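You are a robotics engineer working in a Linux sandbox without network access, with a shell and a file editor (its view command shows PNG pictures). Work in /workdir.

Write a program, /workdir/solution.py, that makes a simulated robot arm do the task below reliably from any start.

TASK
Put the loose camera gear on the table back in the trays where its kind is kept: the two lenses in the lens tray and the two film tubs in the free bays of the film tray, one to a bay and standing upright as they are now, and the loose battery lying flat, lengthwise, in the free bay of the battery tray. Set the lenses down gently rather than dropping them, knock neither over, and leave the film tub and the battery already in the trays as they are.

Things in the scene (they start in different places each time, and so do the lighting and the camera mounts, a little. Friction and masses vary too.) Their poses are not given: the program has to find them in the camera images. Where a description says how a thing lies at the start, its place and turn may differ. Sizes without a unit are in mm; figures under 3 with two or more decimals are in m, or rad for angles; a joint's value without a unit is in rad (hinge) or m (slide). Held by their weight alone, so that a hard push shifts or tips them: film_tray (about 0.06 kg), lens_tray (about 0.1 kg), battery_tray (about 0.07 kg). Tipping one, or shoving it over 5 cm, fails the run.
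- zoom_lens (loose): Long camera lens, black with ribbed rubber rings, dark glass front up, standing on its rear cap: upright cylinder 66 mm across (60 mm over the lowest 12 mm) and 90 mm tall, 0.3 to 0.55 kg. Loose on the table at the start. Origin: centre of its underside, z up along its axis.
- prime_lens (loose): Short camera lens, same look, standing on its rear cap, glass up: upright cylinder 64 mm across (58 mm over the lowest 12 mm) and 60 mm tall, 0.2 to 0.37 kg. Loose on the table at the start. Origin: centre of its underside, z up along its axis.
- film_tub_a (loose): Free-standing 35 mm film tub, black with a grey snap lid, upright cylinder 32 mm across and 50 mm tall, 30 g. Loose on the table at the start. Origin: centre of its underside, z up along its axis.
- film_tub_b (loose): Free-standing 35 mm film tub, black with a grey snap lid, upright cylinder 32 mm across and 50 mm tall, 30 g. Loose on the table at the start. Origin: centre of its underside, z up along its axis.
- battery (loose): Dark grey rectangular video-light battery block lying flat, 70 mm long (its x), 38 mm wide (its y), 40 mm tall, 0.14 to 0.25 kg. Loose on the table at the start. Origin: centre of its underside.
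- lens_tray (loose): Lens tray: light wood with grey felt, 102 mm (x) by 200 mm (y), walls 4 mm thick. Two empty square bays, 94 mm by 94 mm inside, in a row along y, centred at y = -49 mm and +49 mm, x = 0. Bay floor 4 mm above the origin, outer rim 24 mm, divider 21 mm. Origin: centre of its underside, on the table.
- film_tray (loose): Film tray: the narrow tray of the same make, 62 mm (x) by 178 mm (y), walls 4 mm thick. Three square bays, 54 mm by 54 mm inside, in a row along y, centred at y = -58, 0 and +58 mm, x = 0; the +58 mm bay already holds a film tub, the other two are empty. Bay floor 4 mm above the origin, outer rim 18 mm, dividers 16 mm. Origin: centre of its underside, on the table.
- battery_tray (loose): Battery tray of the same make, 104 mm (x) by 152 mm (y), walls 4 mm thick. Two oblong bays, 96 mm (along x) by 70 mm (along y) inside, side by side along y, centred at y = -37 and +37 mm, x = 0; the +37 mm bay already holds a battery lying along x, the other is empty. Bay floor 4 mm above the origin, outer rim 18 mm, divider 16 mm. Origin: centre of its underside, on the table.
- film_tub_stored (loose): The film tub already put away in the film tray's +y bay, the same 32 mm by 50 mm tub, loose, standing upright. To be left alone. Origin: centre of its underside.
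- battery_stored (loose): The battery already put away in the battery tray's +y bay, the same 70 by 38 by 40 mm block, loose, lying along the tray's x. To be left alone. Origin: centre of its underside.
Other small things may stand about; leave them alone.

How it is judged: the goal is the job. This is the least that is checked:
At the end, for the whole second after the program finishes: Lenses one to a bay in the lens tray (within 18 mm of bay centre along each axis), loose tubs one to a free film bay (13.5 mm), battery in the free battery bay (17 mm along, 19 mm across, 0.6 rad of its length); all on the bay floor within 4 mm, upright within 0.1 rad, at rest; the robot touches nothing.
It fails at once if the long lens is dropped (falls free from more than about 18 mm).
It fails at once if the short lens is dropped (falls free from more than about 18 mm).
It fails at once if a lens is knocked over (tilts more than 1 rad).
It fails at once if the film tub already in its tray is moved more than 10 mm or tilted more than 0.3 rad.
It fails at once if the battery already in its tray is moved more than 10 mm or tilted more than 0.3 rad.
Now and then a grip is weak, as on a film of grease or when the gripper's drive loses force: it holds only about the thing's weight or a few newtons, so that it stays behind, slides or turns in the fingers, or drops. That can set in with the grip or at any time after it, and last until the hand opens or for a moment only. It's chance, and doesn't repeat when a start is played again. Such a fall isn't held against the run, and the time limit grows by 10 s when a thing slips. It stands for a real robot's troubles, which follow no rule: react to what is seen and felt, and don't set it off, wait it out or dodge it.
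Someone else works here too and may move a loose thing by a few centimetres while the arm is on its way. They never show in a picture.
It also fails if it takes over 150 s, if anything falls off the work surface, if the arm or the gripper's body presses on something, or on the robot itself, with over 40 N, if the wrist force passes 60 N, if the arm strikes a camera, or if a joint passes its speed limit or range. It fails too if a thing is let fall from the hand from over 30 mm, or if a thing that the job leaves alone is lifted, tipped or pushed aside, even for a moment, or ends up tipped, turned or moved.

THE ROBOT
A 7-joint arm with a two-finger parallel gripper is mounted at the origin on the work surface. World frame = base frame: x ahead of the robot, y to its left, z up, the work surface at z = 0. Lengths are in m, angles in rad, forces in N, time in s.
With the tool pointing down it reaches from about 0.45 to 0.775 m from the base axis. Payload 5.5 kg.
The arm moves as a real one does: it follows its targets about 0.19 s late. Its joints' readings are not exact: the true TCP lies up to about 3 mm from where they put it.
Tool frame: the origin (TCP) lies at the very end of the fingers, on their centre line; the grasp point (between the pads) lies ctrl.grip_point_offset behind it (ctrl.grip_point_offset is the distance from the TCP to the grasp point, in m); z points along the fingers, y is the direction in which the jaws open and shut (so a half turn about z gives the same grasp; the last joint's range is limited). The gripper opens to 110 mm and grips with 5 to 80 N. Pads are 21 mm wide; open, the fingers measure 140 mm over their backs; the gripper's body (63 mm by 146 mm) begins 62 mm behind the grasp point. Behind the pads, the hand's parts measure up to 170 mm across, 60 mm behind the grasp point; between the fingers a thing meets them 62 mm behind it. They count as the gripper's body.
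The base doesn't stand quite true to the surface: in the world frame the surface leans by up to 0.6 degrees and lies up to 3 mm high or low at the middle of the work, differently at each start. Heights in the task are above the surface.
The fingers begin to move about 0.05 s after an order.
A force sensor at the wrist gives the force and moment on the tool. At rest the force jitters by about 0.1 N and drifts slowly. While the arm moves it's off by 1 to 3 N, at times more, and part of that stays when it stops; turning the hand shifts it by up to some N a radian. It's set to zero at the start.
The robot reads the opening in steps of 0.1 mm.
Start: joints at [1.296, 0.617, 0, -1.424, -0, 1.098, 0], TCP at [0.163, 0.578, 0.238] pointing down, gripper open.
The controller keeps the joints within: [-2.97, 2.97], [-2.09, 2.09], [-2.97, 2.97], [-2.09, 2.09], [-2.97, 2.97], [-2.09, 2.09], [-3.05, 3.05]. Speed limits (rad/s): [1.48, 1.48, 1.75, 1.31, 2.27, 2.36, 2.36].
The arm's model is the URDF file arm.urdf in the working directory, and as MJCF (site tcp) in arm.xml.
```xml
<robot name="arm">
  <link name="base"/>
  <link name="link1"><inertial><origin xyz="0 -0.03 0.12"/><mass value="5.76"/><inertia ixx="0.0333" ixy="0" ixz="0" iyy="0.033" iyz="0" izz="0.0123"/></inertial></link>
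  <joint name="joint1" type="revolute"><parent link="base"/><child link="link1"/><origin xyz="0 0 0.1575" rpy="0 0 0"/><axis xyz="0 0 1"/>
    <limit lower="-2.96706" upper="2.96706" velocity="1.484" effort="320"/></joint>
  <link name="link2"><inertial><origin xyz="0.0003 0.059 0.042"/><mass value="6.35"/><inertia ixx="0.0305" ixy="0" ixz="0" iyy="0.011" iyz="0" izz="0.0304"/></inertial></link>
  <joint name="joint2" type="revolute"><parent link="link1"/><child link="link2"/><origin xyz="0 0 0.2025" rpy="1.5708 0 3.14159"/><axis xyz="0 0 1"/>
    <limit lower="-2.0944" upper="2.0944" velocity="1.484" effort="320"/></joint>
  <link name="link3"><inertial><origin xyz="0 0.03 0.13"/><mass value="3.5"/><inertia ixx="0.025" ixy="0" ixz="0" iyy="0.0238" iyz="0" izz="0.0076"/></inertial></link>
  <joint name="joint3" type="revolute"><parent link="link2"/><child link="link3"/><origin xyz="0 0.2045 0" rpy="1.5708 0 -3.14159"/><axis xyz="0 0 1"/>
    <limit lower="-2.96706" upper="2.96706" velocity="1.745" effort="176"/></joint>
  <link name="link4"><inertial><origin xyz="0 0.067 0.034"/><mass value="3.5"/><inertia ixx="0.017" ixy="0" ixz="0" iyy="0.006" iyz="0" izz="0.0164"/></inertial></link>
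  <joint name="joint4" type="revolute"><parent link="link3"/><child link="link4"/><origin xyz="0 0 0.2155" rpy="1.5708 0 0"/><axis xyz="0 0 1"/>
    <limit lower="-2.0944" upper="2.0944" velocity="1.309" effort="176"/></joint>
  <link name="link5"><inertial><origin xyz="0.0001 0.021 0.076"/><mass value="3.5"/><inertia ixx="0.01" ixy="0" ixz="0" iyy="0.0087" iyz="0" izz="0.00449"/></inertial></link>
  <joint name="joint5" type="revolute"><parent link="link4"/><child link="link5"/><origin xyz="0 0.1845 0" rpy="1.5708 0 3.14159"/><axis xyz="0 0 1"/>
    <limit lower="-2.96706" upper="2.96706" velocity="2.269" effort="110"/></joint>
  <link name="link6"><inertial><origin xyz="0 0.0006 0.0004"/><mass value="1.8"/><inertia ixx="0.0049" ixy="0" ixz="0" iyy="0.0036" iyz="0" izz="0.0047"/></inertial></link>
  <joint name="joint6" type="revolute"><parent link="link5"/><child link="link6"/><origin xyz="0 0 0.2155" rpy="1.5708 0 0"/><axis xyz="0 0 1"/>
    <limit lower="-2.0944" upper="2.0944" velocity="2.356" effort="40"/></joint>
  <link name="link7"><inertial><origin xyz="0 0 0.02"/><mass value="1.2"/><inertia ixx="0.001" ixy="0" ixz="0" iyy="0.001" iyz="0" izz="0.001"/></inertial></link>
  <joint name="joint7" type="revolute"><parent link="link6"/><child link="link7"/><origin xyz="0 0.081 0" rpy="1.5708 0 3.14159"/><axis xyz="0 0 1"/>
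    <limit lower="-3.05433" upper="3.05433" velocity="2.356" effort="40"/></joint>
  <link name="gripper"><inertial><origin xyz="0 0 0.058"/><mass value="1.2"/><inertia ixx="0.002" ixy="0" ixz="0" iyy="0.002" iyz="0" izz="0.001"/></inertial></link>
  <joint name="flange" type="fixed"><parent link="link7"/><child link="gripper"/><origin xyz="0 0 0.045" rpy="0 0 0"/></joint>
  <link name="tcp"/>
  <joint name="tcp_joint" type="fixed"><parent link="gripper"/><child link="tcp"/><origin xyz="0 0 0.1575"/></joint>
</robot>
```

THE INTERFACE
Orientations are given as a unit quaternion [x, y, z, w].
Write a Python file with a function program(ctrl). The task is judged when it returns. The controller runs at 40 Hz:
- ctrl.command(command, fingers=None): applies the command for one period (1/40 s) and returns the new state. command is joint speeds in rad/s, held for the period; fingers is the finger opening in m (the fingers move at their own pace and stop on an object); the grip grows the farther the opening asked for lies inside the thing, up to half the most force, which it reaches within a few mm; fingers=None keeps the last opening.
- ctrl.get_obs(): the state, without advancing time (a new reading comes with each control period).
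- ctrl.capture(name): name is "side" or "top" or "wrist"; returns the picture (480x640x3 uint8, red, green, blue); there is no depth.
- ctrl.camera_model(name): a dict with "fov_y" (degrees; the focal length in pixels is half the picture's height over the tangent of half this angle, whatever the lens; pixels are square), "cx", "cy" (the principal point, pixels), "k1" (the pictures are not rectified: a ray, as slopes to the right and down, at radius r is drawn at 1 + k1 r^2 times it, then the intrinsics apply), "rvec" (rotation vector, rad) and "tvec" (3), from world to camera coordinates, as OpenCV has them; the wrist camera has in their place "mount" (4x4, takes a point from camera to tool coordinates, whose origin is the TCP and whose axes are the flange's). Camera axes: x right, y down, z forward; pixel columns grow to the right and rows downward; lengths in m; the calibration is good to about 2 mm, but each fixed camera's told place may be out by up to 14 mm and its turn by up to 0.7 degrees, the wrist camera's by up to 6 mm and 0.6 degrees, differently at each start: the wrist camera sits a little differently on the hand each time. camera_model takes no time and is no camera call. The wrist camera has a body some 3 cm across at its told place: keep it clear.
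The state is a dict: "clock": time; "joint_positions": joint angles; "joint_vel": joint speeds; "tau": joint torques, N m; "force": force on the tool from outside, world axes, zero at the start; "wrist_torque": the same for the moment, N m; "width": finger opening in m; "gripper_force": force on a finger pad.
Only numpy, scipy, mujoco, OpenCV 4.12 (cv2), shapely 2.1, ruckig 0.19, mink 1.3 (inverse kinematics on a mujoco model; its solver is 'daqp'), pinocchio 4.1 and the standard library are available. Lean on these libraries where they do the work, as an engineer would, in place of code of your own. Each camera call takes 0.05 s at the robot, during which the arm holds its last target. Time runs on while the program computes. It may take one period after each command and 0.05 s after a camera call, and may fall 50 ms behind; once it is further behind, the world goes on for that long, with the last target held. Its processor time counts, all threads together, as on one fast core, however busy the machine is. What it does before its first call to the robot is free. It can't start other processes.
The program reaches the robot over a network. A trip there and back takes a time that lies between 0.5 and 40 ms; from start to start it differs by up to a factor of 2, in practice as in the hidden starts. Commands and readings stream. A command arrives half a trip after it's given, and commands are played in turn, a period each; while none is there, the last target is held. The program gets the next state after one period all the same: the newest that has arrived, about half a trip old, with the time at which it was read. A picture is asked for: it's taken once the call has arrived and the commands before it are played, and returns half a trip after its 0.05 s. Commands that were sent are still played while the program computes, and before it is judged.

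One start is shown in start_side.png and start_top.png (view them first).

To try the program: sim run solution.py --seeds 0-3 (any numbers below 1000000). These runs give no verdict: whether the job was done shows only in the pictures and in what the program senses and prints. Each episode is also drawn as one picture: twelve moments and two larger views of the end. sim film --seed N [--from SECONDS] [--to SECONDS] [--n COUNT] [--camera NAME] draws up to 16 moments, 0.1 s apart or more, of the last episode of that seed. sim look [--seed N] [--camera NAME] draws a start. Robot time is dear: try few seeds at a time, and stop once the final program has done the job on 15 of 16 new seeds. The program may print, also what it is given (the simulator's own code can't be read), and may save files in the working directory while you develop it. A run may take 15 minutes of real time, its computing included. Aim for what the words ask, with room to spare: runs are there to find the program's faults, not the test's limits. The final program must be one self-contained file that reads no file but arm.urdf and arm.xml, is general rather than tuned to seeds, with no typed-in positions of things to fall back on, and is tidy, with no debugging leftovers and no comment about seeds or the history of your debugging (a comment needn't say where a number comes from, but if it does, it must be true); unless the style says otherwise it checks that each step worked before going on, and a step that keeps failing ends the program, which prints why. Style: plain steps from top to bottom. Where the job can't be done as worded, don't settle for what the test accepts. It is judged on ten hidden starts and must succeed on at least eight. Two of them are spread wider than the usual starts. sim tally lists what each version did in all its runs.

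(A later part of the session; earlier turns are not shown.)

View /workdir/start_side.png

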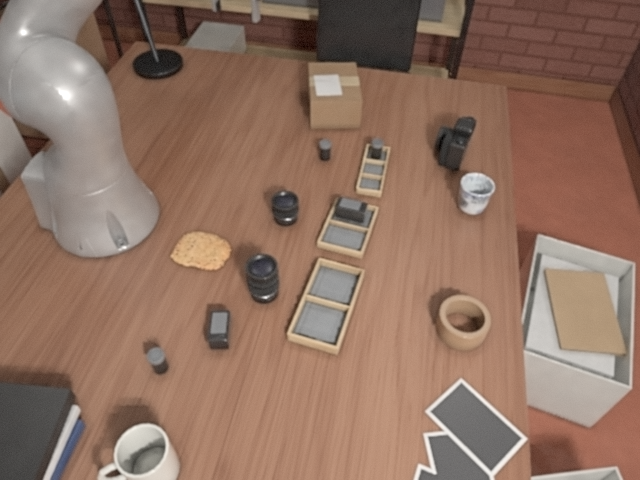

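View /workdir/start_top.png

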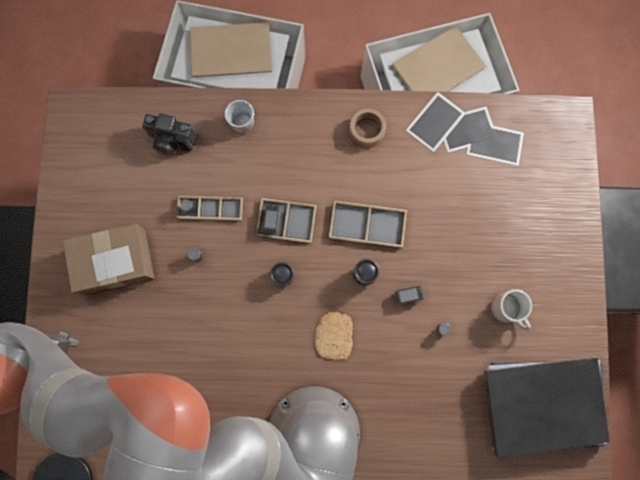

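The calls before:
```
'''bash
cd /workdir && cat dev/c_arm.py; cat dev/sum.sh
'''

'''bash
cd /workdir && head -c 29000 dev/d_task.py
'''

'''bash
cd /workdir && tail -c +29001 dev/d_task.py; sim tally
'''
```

```text
# ---------------------------------------------------------------- the arm
# The hand's frame has its origin at the TCP, z up along the fingers, y along the jaws' travel and x
# towards the wrist camera. A hand pose is given as (x, y, height, yaw, pitch).

PERIOD = 1 / 40
JOINT_SPEEDS = np.array([1.48, 1.48, 1.75, 1.31, 2.27, 2.36, 2.36])
HAND_TO_TOOL = np.diag([-1.0, 1.0, -1.0, 1.0])
FULL_OPENING = 0.110
MAX_TWIST = 2.95  # of the hand's yaw against the arm's bearing
REACH = (0.42, 0.78)
TRAVEL_HEIGHT = 0.165


def hand_frame(hand):
    return frame(hand[:3], hand[3], hand[4])


def at_height(hand, height):
    return np.r_[hand[:2], height, hand[3:]]


def twist(hand):
    return wrap(hand[3] - bearing(hand))


def viewpoint(point, yaw, height):
    """The hand pose above a point, or as near to it as the arm reaches."""
    radius = np.hypot(*point[:2])
    return np.r_[point[:2] * np.clip(radius, REACH[0], REACH[1] + 0.02 - 0.2 * height) / radius, height, yaw, 0]


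def hand_parts(opening):
    """The corners of the two fingers, the body, the camera and the wrist, in the hand's frame."""
    inner = opening / 2
    fingers = [np.vstack([grid([-0.011, 0.011], [side * inner, side * (inner + 0.015)], [0]),
                          grid([-0.015, 0.015], [side * inner, side * (inner + 0.022)], [0.072])])
               for side in (-1, 1)]
    half = max(0.073, inner + 0.030)
    body = grid([-0.032, 0.032], [-half, half], [0.072, 0.16])
    camera = grid([0.045, 0.090], [-0.008, 0.037], [0.116, 0.16])
    wrist = grid([-0.07, 0.07], [-0.07, 0.07], [0.17, 0.30])
    return fingers + [body, camera, wrist]


def route(start, goal, bulge=0.0, count=15):
    """Hand poses from start to goal, swinging around the base, bulged outwards in the middle."""
    ends = [(np.hypot(*hand[:2]), bearing(hand), hand[2], twist(hand), hand[4]) for hand in (start, goal)]
    radius, angle, height, turn, pitch = np.linspace(*ends, count).T
    radius = radius + bulge * np.sin(np.linspace(0, np.pi, count))
    return np.c_[radius * np.cos(angle), radius * np.sin(angle), height, angle + turn, pitch]


class Arm:
    def __init__(self, ctrl):
        self.configuration = mink.Configuration(mujoco.MjModel.from_xml_path("arm.xml"))
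        self.tool_task = mink.FrameTask("tcp", "site", position_cost=1.0, orientation_cost=0.5)
        self.elbow_task = mink.PostureTask(self.configuration.model, cost=[0, 0, 0.02, 0, 0, 0, 0])
        self.elbow_task.set_target(np.zeros(7))
        self.limits = [mink.ConfigurationLimit(self.configuration.model, min_distance_from_limits=0.015)]
        self.calibration = Calibration()
        self.ctrl = ctrl
        self.state = ctrl.get_obs()
        self.target = np.array(self.state["joint_positions"])
        self.opening = FULL_OPENING
        self.weakest_grip = 0.0  # the least pad force since the fingers last closed
        self.home = self.hand

    def tool_pose(self, joints):
        self.configuration.update(np.asarray(joints))
        return self.configuration.get_transform_frame_to_world("tcp", "site").as_matrix()

    def hand_at(self, joints):
        pose = self.tool_pose(joints) @ HAND_TO_TOOL
        x, y, z = pose[:3, 3]
        yaw, pitch, _ = Rotation.from_matrix(pose[:3, :3]).as_euler("ZYX")
        return np.array([x, y, z - self.calibration.table_height(pose[:3, 3]), yaw, pitch])

    @property
    def hand(self):
        """Where the hand has been told to be."""
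        return self.hand_at(self.target)

    def solve(self, hands):
        """Joint angles for a sequence of hand poses, or None if one is out of reach."""
        self.configuration.update(self.target)
        path = []
        for hand in hands:
            pose = hand_frame(hand) @ HAND_TO_TOOL
            pose[2, 3] += self.calibration.table_height(hand[:3])
            self.tool_task.set_target(mink.SE3.from_matrix(pose))
            for _ in range(12):
                step = mink.solve_ik(self.configuration, [self.tool_task, self.elbow_task], 1.0, "daqp",
                                     damping=1e-6, limits=self.limits)
                self.configuration.integrate_inplace(step, 1.0)
                if np.abs(step).max() < 1e-3:
                    break
            error = self.tool_task.compute_error(self.configuration)
            if np.linalg.norm(error[:3]) > 0.0015 or np.linalg.norm(error[3:]) > 0.01:
                return None
            path.append(self.configuration.q)
        return np.array(path)

    def reaches(self, hand):
        """Whether the hand can come down onto a pose from the travel height."""
        above = at_height(hand, TRAVEL_HEIGHT)
        hands = np.vstack([route(self.hand, above, count=6)[1:], route(above, hand, count=4)[1:]])
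        return abs(twist(hand)) < MAX_TWIST and self.solve(hands) is not None

    def step(self, joints):
        speeds = (joints - self.target) / PERIOD
        speeds /= max(1, np.max(np.abs(speeds) / (0.85 * JOINT_SPEEDS)))
        self.state = self.ctrl.command(speeds, fingers=self.opening)
        self.target = self.target + speeds * PERIOD
        self.weakest_grip = min(self.weakest_grip, self.state["gripper_force"])

    def wait(self, seconds):
        for _ in range(round(seconds / PERIOD)):
            self.step(self.target)

    def lag(self):
        return np.abs(self.target - self.state["joint_positions"]).max()

    def settle(self, tolerance=0.001):
        for _ in range(40):
            if self.lag() < tolerance:
                return
            self.step(self.target)

    def move(self, goal, speed=0.45, bulge=0.0, stop=lambda: False):
        """Move the hand to a pose. Returns False if stop() cut the move short."""
        start = self.hand
        count = 4 + int(20 * np.linalg.norm(goal[:3] - start[:3]) + 3 * abs(twist(goal) - twist(start))
                        + 6 * abs(goal[4] - start[4]))
        hands = route(start, goal, bulge, count)
        path = self.solve(hands[1:])
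        if path is None:
            raise StepFailed(f"the arm cannot reach {np.round(goal, 3)}")
        path = np.vstack([self.target, path])
        # Knots are spaced by the time that each piece takes at full speed.
        by_joints = np.max(np.abs(np.diff(path, axis=0)) / (0.7 * JOINT_SPEEDS), axis=1)
        by_hand = np.linalg.norm(np.diff(hands[:, :3], axis=0), axis=1) / speed
        knots = np.r_[0, np.cumsum(np.maximum(by_joints, by_hand) + 1e-4)]
        spline = CubicSpline(knots, path)
        limits, profile = ruckig.InputParameter(1), ruckig.Trajectory(1)
        limits.current_position, limits.target_position = [0.0], [knots[-1]]
        haste = np.clip(0.3 / speed, 3, 20)  # slow moves need less time to get up to speed
        limits.max_velocity, limits.max_acceleration, limits.max_jerk = [1.0], [haste], [3 * haste ** 2]
        ruckig.Ruckig(1).calculate(limits, profile)
        force_limit = max(22, np.linalg.norm(self.state["force"]) + 10)
        for time in np.arange(PERIOD, profile.duration + 1, PERIOD):
            self.step(spline(profile.at_time(min(time, profile.duration))[0][0]))
            if stop():
                return False
            if np.linalg.norm(self.state["force"]) > force_limit:
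                self.back_off()
                raise StepFailed("the hand ran into something")
            if time >= profile.duration and self.lag() < 0.006:
                break
        return True

    def back_off(self):
        """Take the target back to where the arm last was, which ends any pressing."""
        joints = np.array(self.state["joint_positions"])
        while np.abs(joints - self.target).max() > 1e-6:
            self.step(joints)
        self.wait(0.2)

    def feel_down(self, goal, speed, limit, stop=lambda: False):
        """Move until the upward push on the hand rises by limit newtons. Returns whether it did."""
        pushes = [self.state["force"][2]] * 2

        def pushed():
            return pushes[-1] - np.median(pushes[-20:-1]) > limit

        def watch():
            pushes.append(self.state["force"][2])
            return pushed() or stop()

        if not self.move(goal, speed, stop=watch):
            self.back_off()
        return pushed()

    def set_fingers(self, opening):
        """Order an opening and wait until the fingers have got there or have stopped."""
        self.opening = opening
        self.wait(0.15)
        widths = [np.inf] * 4
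        for _ in range(80):
            widths.append(self.state["width"])
            if abs(widths[-1] - opening) < 0.001 or abs(widths[-1] - widths[-5]) < 0.0003:
                return
            self.step(self.target)

    def holds_something(self):
        return self.state["width"] > self.opening + 0.006

    def wrist_view(self):
        self.settle()
        picture, model = self.ctrl.capture("wrist"), self.ctrl.camera_model("wrist")
        self.step(self.target)
        joints = self.state["joint_positions"]
        view = View(picture, model, self.tool_pose(joints) @ model["mount"], self.calibration)
        hand = hand_frame(self.hand_at(joints))
        for finger in hand_parts(self.state["width"] - 0.004)[:2]:
            view.hide(apply(hand, finger * [1.2, 1, 1] - [0, 0, 0.002]))
        view.hide(apply(hand, grid([-0.03, 0.025], [-0.09, 0.09], [0.072])))
        return view

    def top_view(self, calibration):
        model = self.ctrl.camera_model("top")
        view = View(self.ctrl.capture("top"), model, fixed_camera_pose(model), calibration)
        view.hide(apply(hand_frame(self.hand), grid([-0.1, 0.11], [-0.1, 0.1], [-0.01, 0.35])))
        return view


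cd /workdir; sim run ${2:-dev/run.py} --seeds $1 > dev/out.txt; grep -v -E 'is put away$|drawn' dev/out.txt
for n in $(grep -o 'data/r_[0-9]*' dev/out.txt); do echo "$n: gaps $(grep -E 'plan_p' $n.txt | awk '{print $NF}' | sort -g | head -1) checks $(grep ' check ' $n.txt | sed 's/.* \(0\.[0-9][0-9]\)[0-9]* \[array(\(.*\))\]/\1/' | tr '\n' ' ') maxoff $(grep ' check ' $n.txt | grep -o 'array.*' | grep -o '[0-9]*\.[0-9]*' | sort -g | tail -1)"; grep -E 'in_hand.*array|tray v.*None' $n.txt; done
python - $(grep -o 'data/r_[0-9]*' dev/out.txt) <<'P'
import pickle,sys,numpy as np
for f in sys.argv[1:]:
    L=np.array(pickle.load(open(f+'.pkl','rb'))['log']); held=(L[:,4]>L[:,6]+.006)&(L[:,4]<L[:,6]+.0125)
    held&=np.roll(held,3)&np.roll(held,6); w=held&(L[:,5]<35); i=np.flatnonzero(w&~np.roll(w,1))
    if len(i): print(f,'weak',[(float(round(L[k,0],1)),float(round(np.argmin(w[k:])/40,2)),float(round(L[k:k+np.argmin(w[k:]),5].min(),1))) for k in i])
P
```

```text
# ---------------------------------------------------------------- the scene

CLUTTER_HEIGHT = 0.125  # assumed for everything that is not camera gear or a tray
GOOD_MATCH = 0.42
FAIR_MATCH = 0.35  # enough in a tray, where dark gear stands on shaded felt


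@dataclass(eq=False)
class Bay:
    tray: Thing
    y: float
    takes: tuple
    holds: Thing = None

    @property
    def pose(self):
        return self.tray.pose @ frame((0, self.y, FLOOR))

    def fits(self, thing):
        """Whether a thing stands properly on this bay's floor."""
        local = np.linalg.inv(self.pose) @ thing.pose
        inside = np.abs(apply(local, thing.shape.corners())[:, :2]) < np.array(self.tray.shape.bay_size) / 2 + 0.002
        lengthwise = thing.shape is not BATTERY or abs(wrap(yaw_of(local), np.pi)) < 0.3
        return thing.shape in self.takes and thing.upright and inside.all() and lengthwise


class Scene:
    def __init__(self, trays):
        self.trays, self.gear, self.stored, self.clutter = trays, [], [], []
        self.bays = [Bay(tray, y, takes) for tray, takes in zip(trays, (LENSES, (BATTERY,), (FILM_TUB,)))
                     for y in tray.shape.bay_ys]
        self.top_calibration = Calibration()
        self.long_lens_votes = {}

    def others(self, thing):
        return [other for other in self.gear + self.stored if other is not thing and not other.astray]

    def obstacles(self, but):
        """Footprints and heights of the table and of everything on it but one thing."""
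        things = self.others(but) + self.trays
        return (np.array([thing.footprint() for thing in things] + self.clutter + [shapely.box(-1, -1, 1, 1)]),
                np.array([thing.top for thing in things] + [CLUTTER_HEIGHT] * len(self.clutter) + [0]))

    def waiting(self):
        return [thing for thing in self.gear if not any(bay.holds is thing for bay in self.bays)]

    def floor_under(self, points):
        return FLOOR * shapely.contains_xy(shapely.union_all([tray.footprint() for tray in self.trays]), points[..., :2])

    def free_spots(self, thing, point):
        """Points on the table around a point where a thing could be without being inside another."""
        spots = grid(span(0.11, 0.005), span(0.11, 0.005), [0]) + [*point[:2], 0]
        spots[:, 2] = self.floor_under(spots)
        taken = shapely.union_all([other.footprint() for other in self.others(thing)] + self.clutter)
        return spots[~shapely.contains_xy(taken.buffer(0.4 * thing.shape.width), spots[:, :2])]

    def book_in(self, thing):
        """Note the bay that a thing stands in, if it is a right one. Returns whether it is."""
        for bay in self.bays:
            if bay.holds is None and bay.fits(thing):
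                bay.holds = thing
                return True
        return False

    def recognise(self, view, thing, reach):
        """Search a picture for an upright thing around its last pose, and move it there if it is found."""
        shapes = LENSES if thing.shape in LENSES else (thing.shape,)
        turn = 0.1 + 12 * reach if thing.shape is BATTERY else 0
        fits = [search(view, shape, thing.pose, reach, turn) for shape in shapes]
        pose, score = max(fits, key=lambda fit: fit[1])
        if score < GOOD_MATCH or np.abs(pose - thing.pose)[:2, 3].max() > reach:
            return False
        if thing.shape in LENSES:
            self.long_lens_votes[thing] = self.long_lens_votes.get(thing, 0) + fits[0][1] - fits[1][1]
            thing.shape = ZOOM_LENS if self.long_lens_votes[thing] > -0.06 else PRIME_LENS
            pose, score = fits[LENSES.index(thing.shape)]
        if score >= GOOD_MATCH:
            thing.pose = pose
        return score >= GOOD_MATCH

    def update(self, view):
        """Find the waiting gear that a picture covers: first where it was, then farther off."""
        sought = [thing for thing in self.waiting() if not thing.astray and thing.upright]
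        for thing in self.others(None):
            if thing not in sought:
                view.hide(thing.corners())
        sought, found = [thing for thing in sought if view.covers(thing) > 0.55], []
        for reach in (0.012, 0.069):
            for thing in sought:
                if thing not in found and self.recognise(view, thing, reach):
                    found.append(thing)
                    view.hide(thing.corners())
        return found


# ---------------------------------------------------------------- planning

@dataclass
class Grip:
    hand: np.ndarray
    width: float  # of the thing between the pads
    opening: float  # of the fingers on their way in or out
    cost: float
    gap: float = 0.0  # to the nearest obstacle
    bay: Bay = None


def gaps(obstacles, hand, opening):
    """The gap between the hand and each obstacle; negative for an overlap."""
    outlines, heights = obstacles
    pose, least = hand_frame(hand), np.full(len(heights), np.inf)
    for part in hand_parts(opening):
        corners = apply(pose, part)
        shadow = shapely.multipoints(corners[:, :2]).convex_hull
        beside, above = shapely.distance(shadow, outlines), corners[:, 2].min() - heights
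        for index in np.flatnonzero((beside == 0) & (above < 0)):
            beside[index] = -0.5 * np.sqrt(shadow.intersection(outlines[index]).area)
        least = np.minimum(least, np.maximum(beside, above))
    return least


def best_grip(arm, obstacles, grips):
    """The reachable grip that best trades room to spare against its own cost and the turning it needs."""
    now, rated = twist(arm.hand), []
    for grip in grips:
        grip.cost += 0.0012 * abs(twist(grip.hand) - now)
    for grip in sorted(grips, key=lambda grip: grip.cost):
        if rated and grip.cost > rated[-1].cost:
            break
        room = gaps(obstacles, grip.hand, grip.opening)
        grip.gap = room.min()
        for wanted, weight in ((0.003, 4), (0.012, 1), (0.03, 0.05)):
            grip.cost += weight * np.maximum(wanted - room, 0).sum()
        if (not rated or grip.cost < rated[-1].cost) and arm.reaches(grip.hand):
            rated.append(grip)
    if not rated:
        raise StepFailed("no grip is within the arm's reach")
    return rated[-1]


def grip_sides(thing):
    """The hand yaws from which the pads meet a thing squarely, each with the thing's width there."""
    shape = thing.shape
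    if shape is BATTERY:
        sides = [(thing.pose[:3, 1], shape.width), (thing.pose[:3, 0], shape.length)]
        level = min(abs(jaws[2]) for jaws, _ in sides) + 0.1
        return [(bearing(jaws) + turn, width) for jaws, width in sides if abs(jaws[2]) < level
                for turn in (-np.pi / 2, np.pi / 2)]
    if not thing.upright:
        return [(bearing(thing.pose[:3, 2]) + turn, shape.width) for turn in (0, np.pi)]
    return [(yaw, shape.width) for yaw in np.arange(24) * np.pi / 12]


def plan_pick(arm, scene, thing):
    """Besides the yaw, the hand may lean, grip higher or off centre, or open less, to clear its neighbours."""
    shape, grips = thing.shape, []
    for yaw, width in grip_sides(thing):
        pitch, point = pitch_of(thing.pose, yaw), apply(thing.pose, [0, 0, shape.grip_height])
        leans, slides = (0, -0.3, 0.3), (0, -0.014, 0.014) if shape is BATTERY and width == shape.width else (0,)
        if abs(pitch) > 0.8:
            # A thing on its side is turned upright by leaning the hand one way now and the other way later.
            # Gripped from straight above, as a last resort, it can at least be laid in a better place.
            grips.append(Grip(np.r_[thing.centre, yaw, 0], width, width + 0.016, cost=0.08))
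            pitch, leans, slides = pitch / 2, span(0.24, 0.12), (0,)
            point = apply(thing.pose, [0, 0, shape.height / 2 + 0.006])
        for lean, slide, higher, play in product(leans, slides, (0, 0.007), (0.011, 0.006)):
            position = point + apply(frame(yaw=yaw, pitch=pitch), [slide, 0, higher])
            cost = 0.03 * abs(lean) + 0.4 * abs(slide) + 0.7 * higher + 0.6 * (0.011 - play) + 0.1 * (width - shape.width)
            grips.append(Grip(np.r_[position, yaw, pitch + lean], width, width + 2 * play, cost))
    return best_grip(arm, scene.obstacles(but=thing), grips)


def hand_for(in_hand, point, yaw):
    """The hand pose, at the given yaw, that stands a held thing upright on a point."""
    pitch = -pitch_of(in_hand)
    return np.r_[point - apply(frame(yaw=yaw, pitch=pitch), in_hand[:3, 3]), yaw, pitch]


def plan_place(arm, scene, load):
    thing, in_hand, grips = load.thing, load.in_hand, []
    for bay in scene.bays:
        if bay.holds is not None or thing.shape not in bay.takes:
            continue
        if thing.shape is BATTERY:
            turns = np.array([0, np.pi]) - yaw_of(frame(pitch=-pitch_of(in_hand)) @ in_hand)
        else:
            turns = np.arange(16) * np.pi / 8
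        for turn, play in product(turns, (0.008, 0.004)):
            hand = hand_for(in_hand, bay.pose[:3, 3], yaw_of(bay.pose) + turn)
            # The bay next to stored gear is filled first, while there is still room around it.
            crowded = min(np.linalg.norm(hand[:2] - other.centre[:2]) for other in scene.stored)
            grips.append(Grip(hand, load.width, load.width + 2 * play, 0.02 * crowded - 0.5 * play, bay=bay))
    return best_grip(arm, scene.obstacles(but=thing), grips)


def plan_carry(scene, load, start, goal):
    """The bulge of the route that stays lowest and passes over the least, and the hand's height along it."""
    outlines, heights = scene.obstacles(but=load.thing)
    options = []
    for bulge in span(0.15, 0.05):
        hands = route(at_height(start, 0), at_height(goal, 0), bulge, 25)
        radii = np.hypot(hands[1:-1, 0], hands[1:-1, 1])
        if bulge != 0 and (radii.min() < REACH[0] + 0.01 or radii.max() > REACH[1] - 0.02 or abs(goal[4]) > 0.1):
            continue
        frames, height = [hand_frame(hand) for hand in hands], 0
        for part in hand_parts(load.width) + [apply(load.in_hand, load.thing.shape.corners())]:
            placed = np.array([apply(pose, part) for pose in frames])
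            swept = shapely.convex_hull(shapely.multipoints(np.hstack([placed[:-1], placed[1:]])[..., :2]))
            near = shapely.dwithin(shapely.geometrycollections(swept), outlines, 0.015)
            height = max(height, heights[near].max() + 0.025 - placed[..., 2].min())
        under_the_load = heights[near].sum()
        options.append((height + 0.5 * under_the_load + 0.08 * abs(bulge), bulge, height))
    return min(options)[1:]


# ---------------------------------------------------------------- the steps

ATTEMPTS = 5
FIRM_GRIP = 35  # newtons on a pad; a sound grip has 40


def rise(arm):
    if arm.hand[2] < TRAVEL_HEIGHT - 0.005:
        arm.move(at_height(arm.hand, TRAVEL_HEIGHT), 0.25)


def look_at(arm, point, yaw, height):
    """Take a wrist picture from above a point, travelling there over the top of everything."""
    rise(arm)
    arm.opening = FULL_OPENING
    arm.move(viewpoint(point, yaw, height))
    return arm.wrist_view()


def survey(arm):
    """Find the trays, calibrate both cameras on them, and map everything else on the table."""
    top = arm.top_view(Calibration())
    top_map = TopMap(top)
    seen_as = [top_map.find(name, shape) for name, shape in
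               (("lens tray", LENS_TRAY), ("battery tray", BATTERY_TRAY), ("film tray", FILM_TRAY))]
    scene = Scene([Thing(tray.name, tray.shape, tray.pose) for tray in seen_as])

    left_to_right, sightings = sorted(scene.trays, key=lambda tray: -tray.centre[1]), []
    for trays, turn in ((left_to_right, 1.1), (left_to_right[::-1], -1.1)):
        for tray in trays:
            view = look_at(arm, tray.centre, bearing(tray.centre) + turn, 0.24)
            pose, score = search(view, tray.shape, tray.pose, 0.051, 0.16)
            if score < GOOD_MATCH:
                raise StepFailed(f"the wrist camera does not find the {tray.name}")
            sightings.append((view, tray, pose))
            tray.pose = pose
    error = calibrate(arm.calibration, scene.trays, sightings)
    if error > 1.5:
        raise StepFailed(f"the wrist camera's calibration is off by {error:.1f} pixels")
    correct_camera(top, seen_as, scene.trays)
    scene.top_calibration = top.calibration

    # A tray looks the same from both ends: the stored gear shows which end bay is taken.
    for tray, shape in zip(scene.trays[1:], (BATTERY, FILM_TUB)):
        views = [view for view, seen, _ in sightings if seen is tray]
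        bays, turn = [bay for bay in scene.bays if bay.tray is tray], 0.12 * (shape is BATTERY)
        fits = {bay: [search(view, shape, bay.pose, 0.009, turn) for view in views] for bay in (bays[0], bays[-1])}
        taken = max(fits, key=lambda bay: sum(score for _, score in fits[bay]))
        taken.holds = Thing("stored gear", shape, max(fits[taken], key=lambda fit: fit[1])[0])
        scene.stored.append(taken.holds)

    top_map = TopMap(top)
    for thing in scene.trays + scene.stored:
        top_map.claim(thing.corners())
    scene.gear = [top_map.find(name, shape) for name, shape in
                  (("first lens", ZOOM_LENS), ("second lens", ZOOM_LENS), ("battery", BATTERY),
                   ("first film tub", FILM_TUB), ("second film tub", FILM_TUB))]
    scene.clutter = top_map.clutter()

    # Only the wrist camera can tell the two lenses apart, and seeing one of them is enough.
    for view, _, _ in sightings:
        scene.update(view)
    if not scene.long_lens_votes:
        lens = min(scene.gear[:2], key=lambda thing: np.linalg.norm(thing.centre - arm.hand[:3]))
        scene.update(look_at(arm, lens.centre, bearing(lens.centre) + twist(arm.hand), 0.2))
    return scene


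def choose_next(arm, scene):
    """Anything astray, then the tallest thing; but none that is hemmed in while another is not."""
    waiting = sorted(scene.waiting(), key=lambda thing: (
        not thing.astray, -thing.shape.height, np.linalg.norm(thing.centre - arm.hand[:3])))
    for thing in waiting:
        if thing.astray or not thing.upright or plan_pick(arm, scene, thing).gap > 0.007:
            return thing
    return waiting[0]


def spot_from_top(arm, scene, thing):
    """Move the arm out of the top camera's way and look for a thing on the whole table."""
    rise(arm)
    arm.move(arm.home)
    top_map = TopMap(arm.top_view(scene.top_calibration))
    for other in scene.others(thing) + scene.trays:
        top_map.claim(other.corners())
    for outline in scene.clutter:
        top_map.claim(shapely.get_coordinates(shapely.force_3d(outline), include_z=True))
    return top_map.find(thing.name, thing.shape).centre


def find_again(arm, scene, thing):
    """Measure the full pose of a thing that has slipped, fallen or gone missing, from two sides."""
    def look(point, yaw, height):
        view = look_at(arm, point, yaw, height)
        for other in scene.others(thing):
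            view.hide(other.corners())
        for tray in scene.trays:
            view.discount(tray)
        return view

    shape, point, turn = thing.shape, thing.centre, np.copysign(0.9, twist(arm.hand))
    for last_resort in (False, True):
        if last_resort:
            point = spot_from_top(arm, scene, thing)
        first = look(point, bearing(point) + turn, 0.24)
        fits = search_fallen(first, shape, scene.free_spots(thing, point))
        if fits[0][1] < 0.3:
            continue
        point, axis = centre_of(shape, fits[0][0]), fits[0][0][:3, 2]
        yaw = bearing(point) - turn
        if abs(axis[2]) < 0.5:  # lying on its side: look at one end, to tell the top from the bottom
            yaw = bearing(point) + wrap(bearing(axis) - bearing(point), np.pi)
            point = apply(frame(point, yaw), [0.06, 0, 0])
        views = [first, look(point, yaw, 0.18)]
        fits = [refine(views, shape, pose, may_tilt=False) for pose, score in fits if score > fits[0][1] - 0.2]
        fits.sort(key=lambda fit: -fit[1])
        # It may be leaning on something, but only a clearly better match is taken for that.
        leaning = [refine(views, shape, pose, may_tilt=True) for pose, _ in fits[:2]]
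        pose, score = max(fits + [(pose, score - 0.07) for pose, score in leaning], key=lambda fit: fit[1])
        if score > GOOD_MATCH:
            break
    else:
        raise StepFailed(f"the {thing.name} is nowhere to be seen")
    thing.pose, thing.astray = pose, False
    if shape is BATTERY and thing.tilt > 1.2 and not label_end_is_right(views[1], pose):
        thing.pose = about(thing.centre, frame(yaw=np.pi)) @ pose
    clearance = thing.corners()[:, 2].min() - scene.floor_under(thing.centre)
    if clearance < 0.004:
        thing.pose[2, 3] -= clearance


def measure(arm, scene, thing, view):
    """Update the scene from a wrist picture, which has to show the thing."""
    if thing not in scene.update(view):
        thing.astray = True
        raise StepFailed(f"the {thing.name} is not where it was")


def line_up(arm, scene, thing):
    """Bring the open fingers just above a thing, following it if it is moved. Returns the grip."""
    grip = plan_pick(arm, scene, thing)
    if thing.upright:
        measure(arm, scene, thing, look_at(arm, thing.centre, grip.hand[3], TRAVEL_HEIGHT))
    for _ in range(ATTEMPTS):
        grip, planned_for = plan_pick(arm, scene, thing), thing.pose
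        arm.opening = grip.opening
        above = at_height(grip.hand, TRAVEL_HEIGHT)
        if np.linalg.norm(arm.hand[:2] - above[:2]) > 0.006 or np.abs(wrap(arm.hand[3:] - above[3:])).max() > 0.1:
            arm.move(above)
        arm.move(at_height(grip.hand, thing.top + 0.02), 0.25)
        if not thing.upright:
            return grip
        measure(arm, scene, thing, arm.wrist_view())
        shift, turn = (thing.pose - planned_for)[:2, 3], wrap(yaw_of(thing.pose) - yaw_of(planned_for), np.pi)
        grip.hand += [*shift, 0, turn, 0]
        room = gaps(scene.obstacles(but=thing), grip.hand, grip.opening).min()
        if np.linalg.norm(shift) < 0.005 and abs(turn) < 0.08 and room > min(0.004, grip.gap - 0.003):
            return grip
        rise(arm)
    raise StepFailed(f"the {thing.name} does not stay put")


class Load:
    """A thing in the fingers, watched for slipping by the pad force, the opening and the wrist camera."""

    def __init__(self, arm, thing, grip):
        self.arm, self.thing, self.width = arm, thing, grip.width
        self.as_gripped = self.in_hand = np.linalg.inv(hand_frame(grip.hand)) @ thing.pose
        self.longest_slide = thing.top - grip.hand[2]
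        arm.weakest_grip = arm.state["gripper_force"]
        self.imprint = Imprint(arm.wrist_view(), thing.shape, thing.pose)

    def weakened(self):
        return self.arm.weakest_grip < FIRM_GRIP

    def slide(self):
        return np.linalg.norm((self.in_hand - self.as_gripped)[:3, 3])

    def lost(self):
        return not self.arm.holds_something()

    def check(self):
        self.thing.pose = hand_frame(self.arm.hand_at(self.arm.state["joint_positions"])) @ self.in_hand
        if self.lost():
            raise StepFailed(f"the {self.thing.name} slipped out of the fingers")

    def look(self):
        """Measure where the thing sits in the fingers. Returns the picture, with the thing masked."""
        view, hand = self.arm.wrist_view(), hand_frame(self.arm.hand)
        self.check()
        between_pads = hand @ frame((0, 0, self.arm.ctrl.grip_point_offset))
        moved = self.imprint.follow(view, hand @ self.as_gripped, between_pads, self.longest_slide)
        self.in_hand = self.as_gripped if moved is None else np.linalg.inv(hand) @ moved
        view.hide(apply(hand @ self.in_hand, 1.1 * self.thing.shape.corners()))
        return view

    def carry(self, goal, speed, bulge=0.0):
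        """Move the thing. Returns False if the move was cut short because the grip weakened."""
        was_weak = self.weakened()
        arrived = self.arm.move(goal, speed, bulge, stop=lambda: self.lost() or self.weakened() != was_weak)
        self.check()
        return arrived

    def set_down(self, goal, opening):
        """Lower the thing until it stands, and let go. The hand creeps wherever the thing could touch."""
        def leeway():
            return 0.011 + self.longest_slide * (self.weakened() or self.slide() > 0)

        def lower(to, speed, limit):
            planned = leeway()
            return arm.feel_down(at_height(goal, goal[2] + to), speed, limit,
                                 stop=lambda: self.lost() or leeway() > planned)

        # The force reading is only trusted at a crawl, so a bump at a higher speed is felt again slowly.
        arm, bumped, lowest = self.arm, False, -0.004
        while not self.lost() and (above := arm.hand[2] - goal[2]) > lowest + 0.001:
            if bumped or above < 0.003:
                arm.settle(0.002)
                if lower(max(above - 0.007, lowest), 0.004, 2.5):
                    break
                bumped = False
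            elif above > leeway() + 0.002:
                bumped = lower(leeway(), 0.06, 6)
            else:
                bumped = lower(0.002, 0.01, 4)
        arm.set_fingers(opening)


def grasp(arm, thing, grip):
    """Lower the fingers around a thing and close them firmly on it."""
    if np.linalg.norm(arm.hand[:2] - grip.hand[:2]) > 0.002:
        arm.move(at_height(grip.hand, arm.hand[2]))
    if arm.feel_down(grip.hand, 0.07 if thing.upright and grip.gap > 0.003 else 0.012, 7):
        raise StepFailed(f"the hand met something on its way down to the {thing.name}")
    arm.settle(0.0006)
    for _ in range(ATTEMPTS):
        arm.set_fingers(grip.width - 0.012)
        if abs(arm.state["width"] - grip.width) > 0.004:
            arm.set_fingers(grip.opening)
            break
        load = Load(arm, thing, grip)
        if not load.weakened():
            return load
        print(f"{arm.state['clock']:.0f} s: the grip on the {thing.name} is weak; gripping again")
        arm.set_fingers(grip.opening)
    raise StepFailed(f"the fingers get no firm hold on the {thing.name}")


def transport(arm, scene, load, grip, goal):
    """Lift a load and carry it to above a hand pose. If it slips at the lift, it is put back."""
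    bulge, height = plan_carry(scene, load, grip.hand, goal)
    if load.carry(at_height(grip.hand, height), 0.15):
        load.look()
    if load.weakened() or load.slide() > 0.008:
        load.set_down(grip.hand, grip.opening)
        raise StepFailed(f"the hold on the {load.thing.name} gave way at the lift")
    if not load.carry(at_height(goal, height), 0.3, bulge):
        # The thing may hang lower now, and a weak grip needs a gentler ride.
        load.look()
        bulge, height = plan_carry(scene, load, arm.hand, goal)
        load.carry(at_height(arm.hand, max(height, arm.hand[2])), 0.1)
        load.carry(at_height(goal, height), 0.18, bulge)


def deliver(arm, scene, load, grip):
    """Take a load to a free bay, measure the tray again, and set the load down upright in the bay's middle."""
    try:
        drop = plan_place(arm, scene, load)
    except StepFailed:
        arm.set_fingers(grip.opening)
        raise
    transport(arm, scene, load, grip, drop.hand)
    view = load.look()
    if not measure_tray(view, drop.bay.tray, reach=0.006, points=12):
        measure_tray(view, drop.bay.tray, reach=0.045, points=30)
    spot = drop.bay.pose[:3, 3]
    goal = at_height(hand_for(load.in_hand, spot, drop.hand[3]), drop.hand[2])
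    while np.linalg.norm(goal[:2] - arm.hand[:2]) > 0.003 or abs(goal[4] - arm.hand[4]) > 0.03:
        load.carry(at_height(goal, arm.hand[2]), 0.2)
    load.set_down(goal, drop.opening)
    load.thing.pose = frame(spot, yaw_of(hand_frame(goal) @ load.in_hand))


def lay_aside(arm, scene, load, grip):
    """Lay a load that is held on its side on a free spot, across the arm, where the hand can lean to it."""
    height = -apply(load.in_hand, load.thing.shape.corners())[:, 2].min()
    spots = [Grip(np.r_[radius * np.cos(angle), radius * np.sin(angle), height, angle + turn, 0], grip.width,
                  grip.opening, cost=0.01 * abs(angle - bearing(grip.hand)))
             for radius, angle, turn in product((0.48, 0.54, 0.6), span(0.7, 0.1), (-np.pi / 2, np.pi / 2))]
    outlines, heights = scene.obstacles(but=load.thing)
    goal = best_grip(arm, (shapely.buffer(outlines, 0.05), heights), spots).hand
    transport(arm, scene, load, grip, goal)
    load.set_down(goal, grip.opening)


def confirm(arm, scene, thing):
    """See that a thing stands upright in a bay of its kind."""
    if abs(arm.hand[4]) > 0.1 or np.linalg.norm(arm.hand[:2] - thing.centre[:2]) > 0.02:
        view = look_at(arm, thing.centre, bearing(thing.centre) + twist(arm.hand), TRAVEL_HEIGHT)
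    else:
        rise(arm)
        view = arm.wrist_view()
    pose, score = search(view, thing.shape, thing.pose, 0.015, 0.24 * (thing.shape is BATTERY))
    if score < FAIR_MATCH or np.linalg.norm((pose - thing.pose)[:2, 3]) > 0.005:
        raise StepFailed(f"the {thing.name} is not where it was set down")
    thing.pose = pose
    if not scene.book_in(thing):
        raise StepFailed(f"the {thing.name} is not standing in its bay")


def put_away(arm, scene, thing):
    if thing.astray:
        find_again(arm, scene, thing)
        if scene.book_in(thing):
            return
    grip = line_up(arm, scene, thing)
    thing.astray = True
    load = grasp(arm, thing, grip)
    if abs(pitch_of(load.in_hand)) > 1.2:
        lay_aside(arm, scene, load, grip)
        raise StepFailed(f"the {thing.name} could not be stood up where it lay")
    deliver(arm, scene, load, grip)
    confirm(arm, scene, thing)
    thing.astray = False


def program(ctrl):
    arm = Arm(ctrl)
    try:
        scene = survey(arm)
        failures = dict.fromkeys(scene.gear, 0)
        while scene.waiting():
            thing = choose_next(arm, scene)
            try:
                put_away(arm, scene, thing)
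                print(f"{arm.state['clock']:.0f} s: the {thing.name} is put away")
            except StepFailed as failure:
                failures[thing] += 1
                if failures[thing] == ATTEMPTS or arm.holds_something():
                    raise
                print(f"{arm.state['clock']:.0f} s: {failure}; trying again")
        print("Everything is put away.")
    except StepFailed as failure:
        print(f"Giving up: {failure}")
```

```text
versions 1-2: 4 runs
version 3, dev/run.py: 1 runs, on seeds 1; peak wrist force 27 N, highest fall 112 mm, largest shift of a thing to be left alone 26 mm
version 4, dev/run.py: 4 runs, on seeds 2-5; peak wrist force 16 N, highest fall 0 mm, largest shift of a thing to be left alone 0 mm
version 5, dev/run.py: 1 runs, on seeds 4; peak wrist force 19 N, highest fall 0 mm, largest shift of a thing to be left alone 0 mm
version 6, dev/run.py: 6 runs, on seeds 101,115-116,122,136,138; peak wrist force 33 N, highest fall 0 mm, largest shift of a thing to be left alone 0 mm
version 7, dev/run_inj.py: 1 runs, on seeds 6; peak wrist force 66 N, highest fall 0 mm, largest shift of a thing to be left alone 0 mm
version 8, dev/run_inj.py: 1 runs, on seeds 6; peak wrist force 24 N, highest fall 36 mm, largest shift of a thing to be left alone 0 mm
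version 9, dev/run_inj.py: 1 runs, on seeds 6; peak wrist force 23 N, highest fall 29 mm, largest shift of a thing to be left alone 2 mm
version 10, dev/run_inj.py: 1 runs, on seeds 8; peak wrist force 6 N, highest fall 43 mm, largest shift of a thing to be left alone 2 mm
version 11, dev/run_inj.py: 1 runs, on seeds 8; peak wrist force 15 N, highest fall 0 mm, largest shift of a thing to be left alone 0 mm
version 12, dev/run_inj.py: 1 runs, on seeds 8; peak wrist force 6 N, highest fall 43 mm, largest shift of a thing to be left alone 1 mm
version 13, dev/run_inj.py: 1 runs, on seeds 8; peak wrist force 13 N, highest fall 10 mm, largest shift of a thing to be left alone 0 mm
version 14, dev/run_inj.py: 1 runs, on seeds 6; peak wrist force 15 N, highest fall 17 mm, largest shift of a thing to be left alone 0 mm
The program as it stands hasn't run.
```

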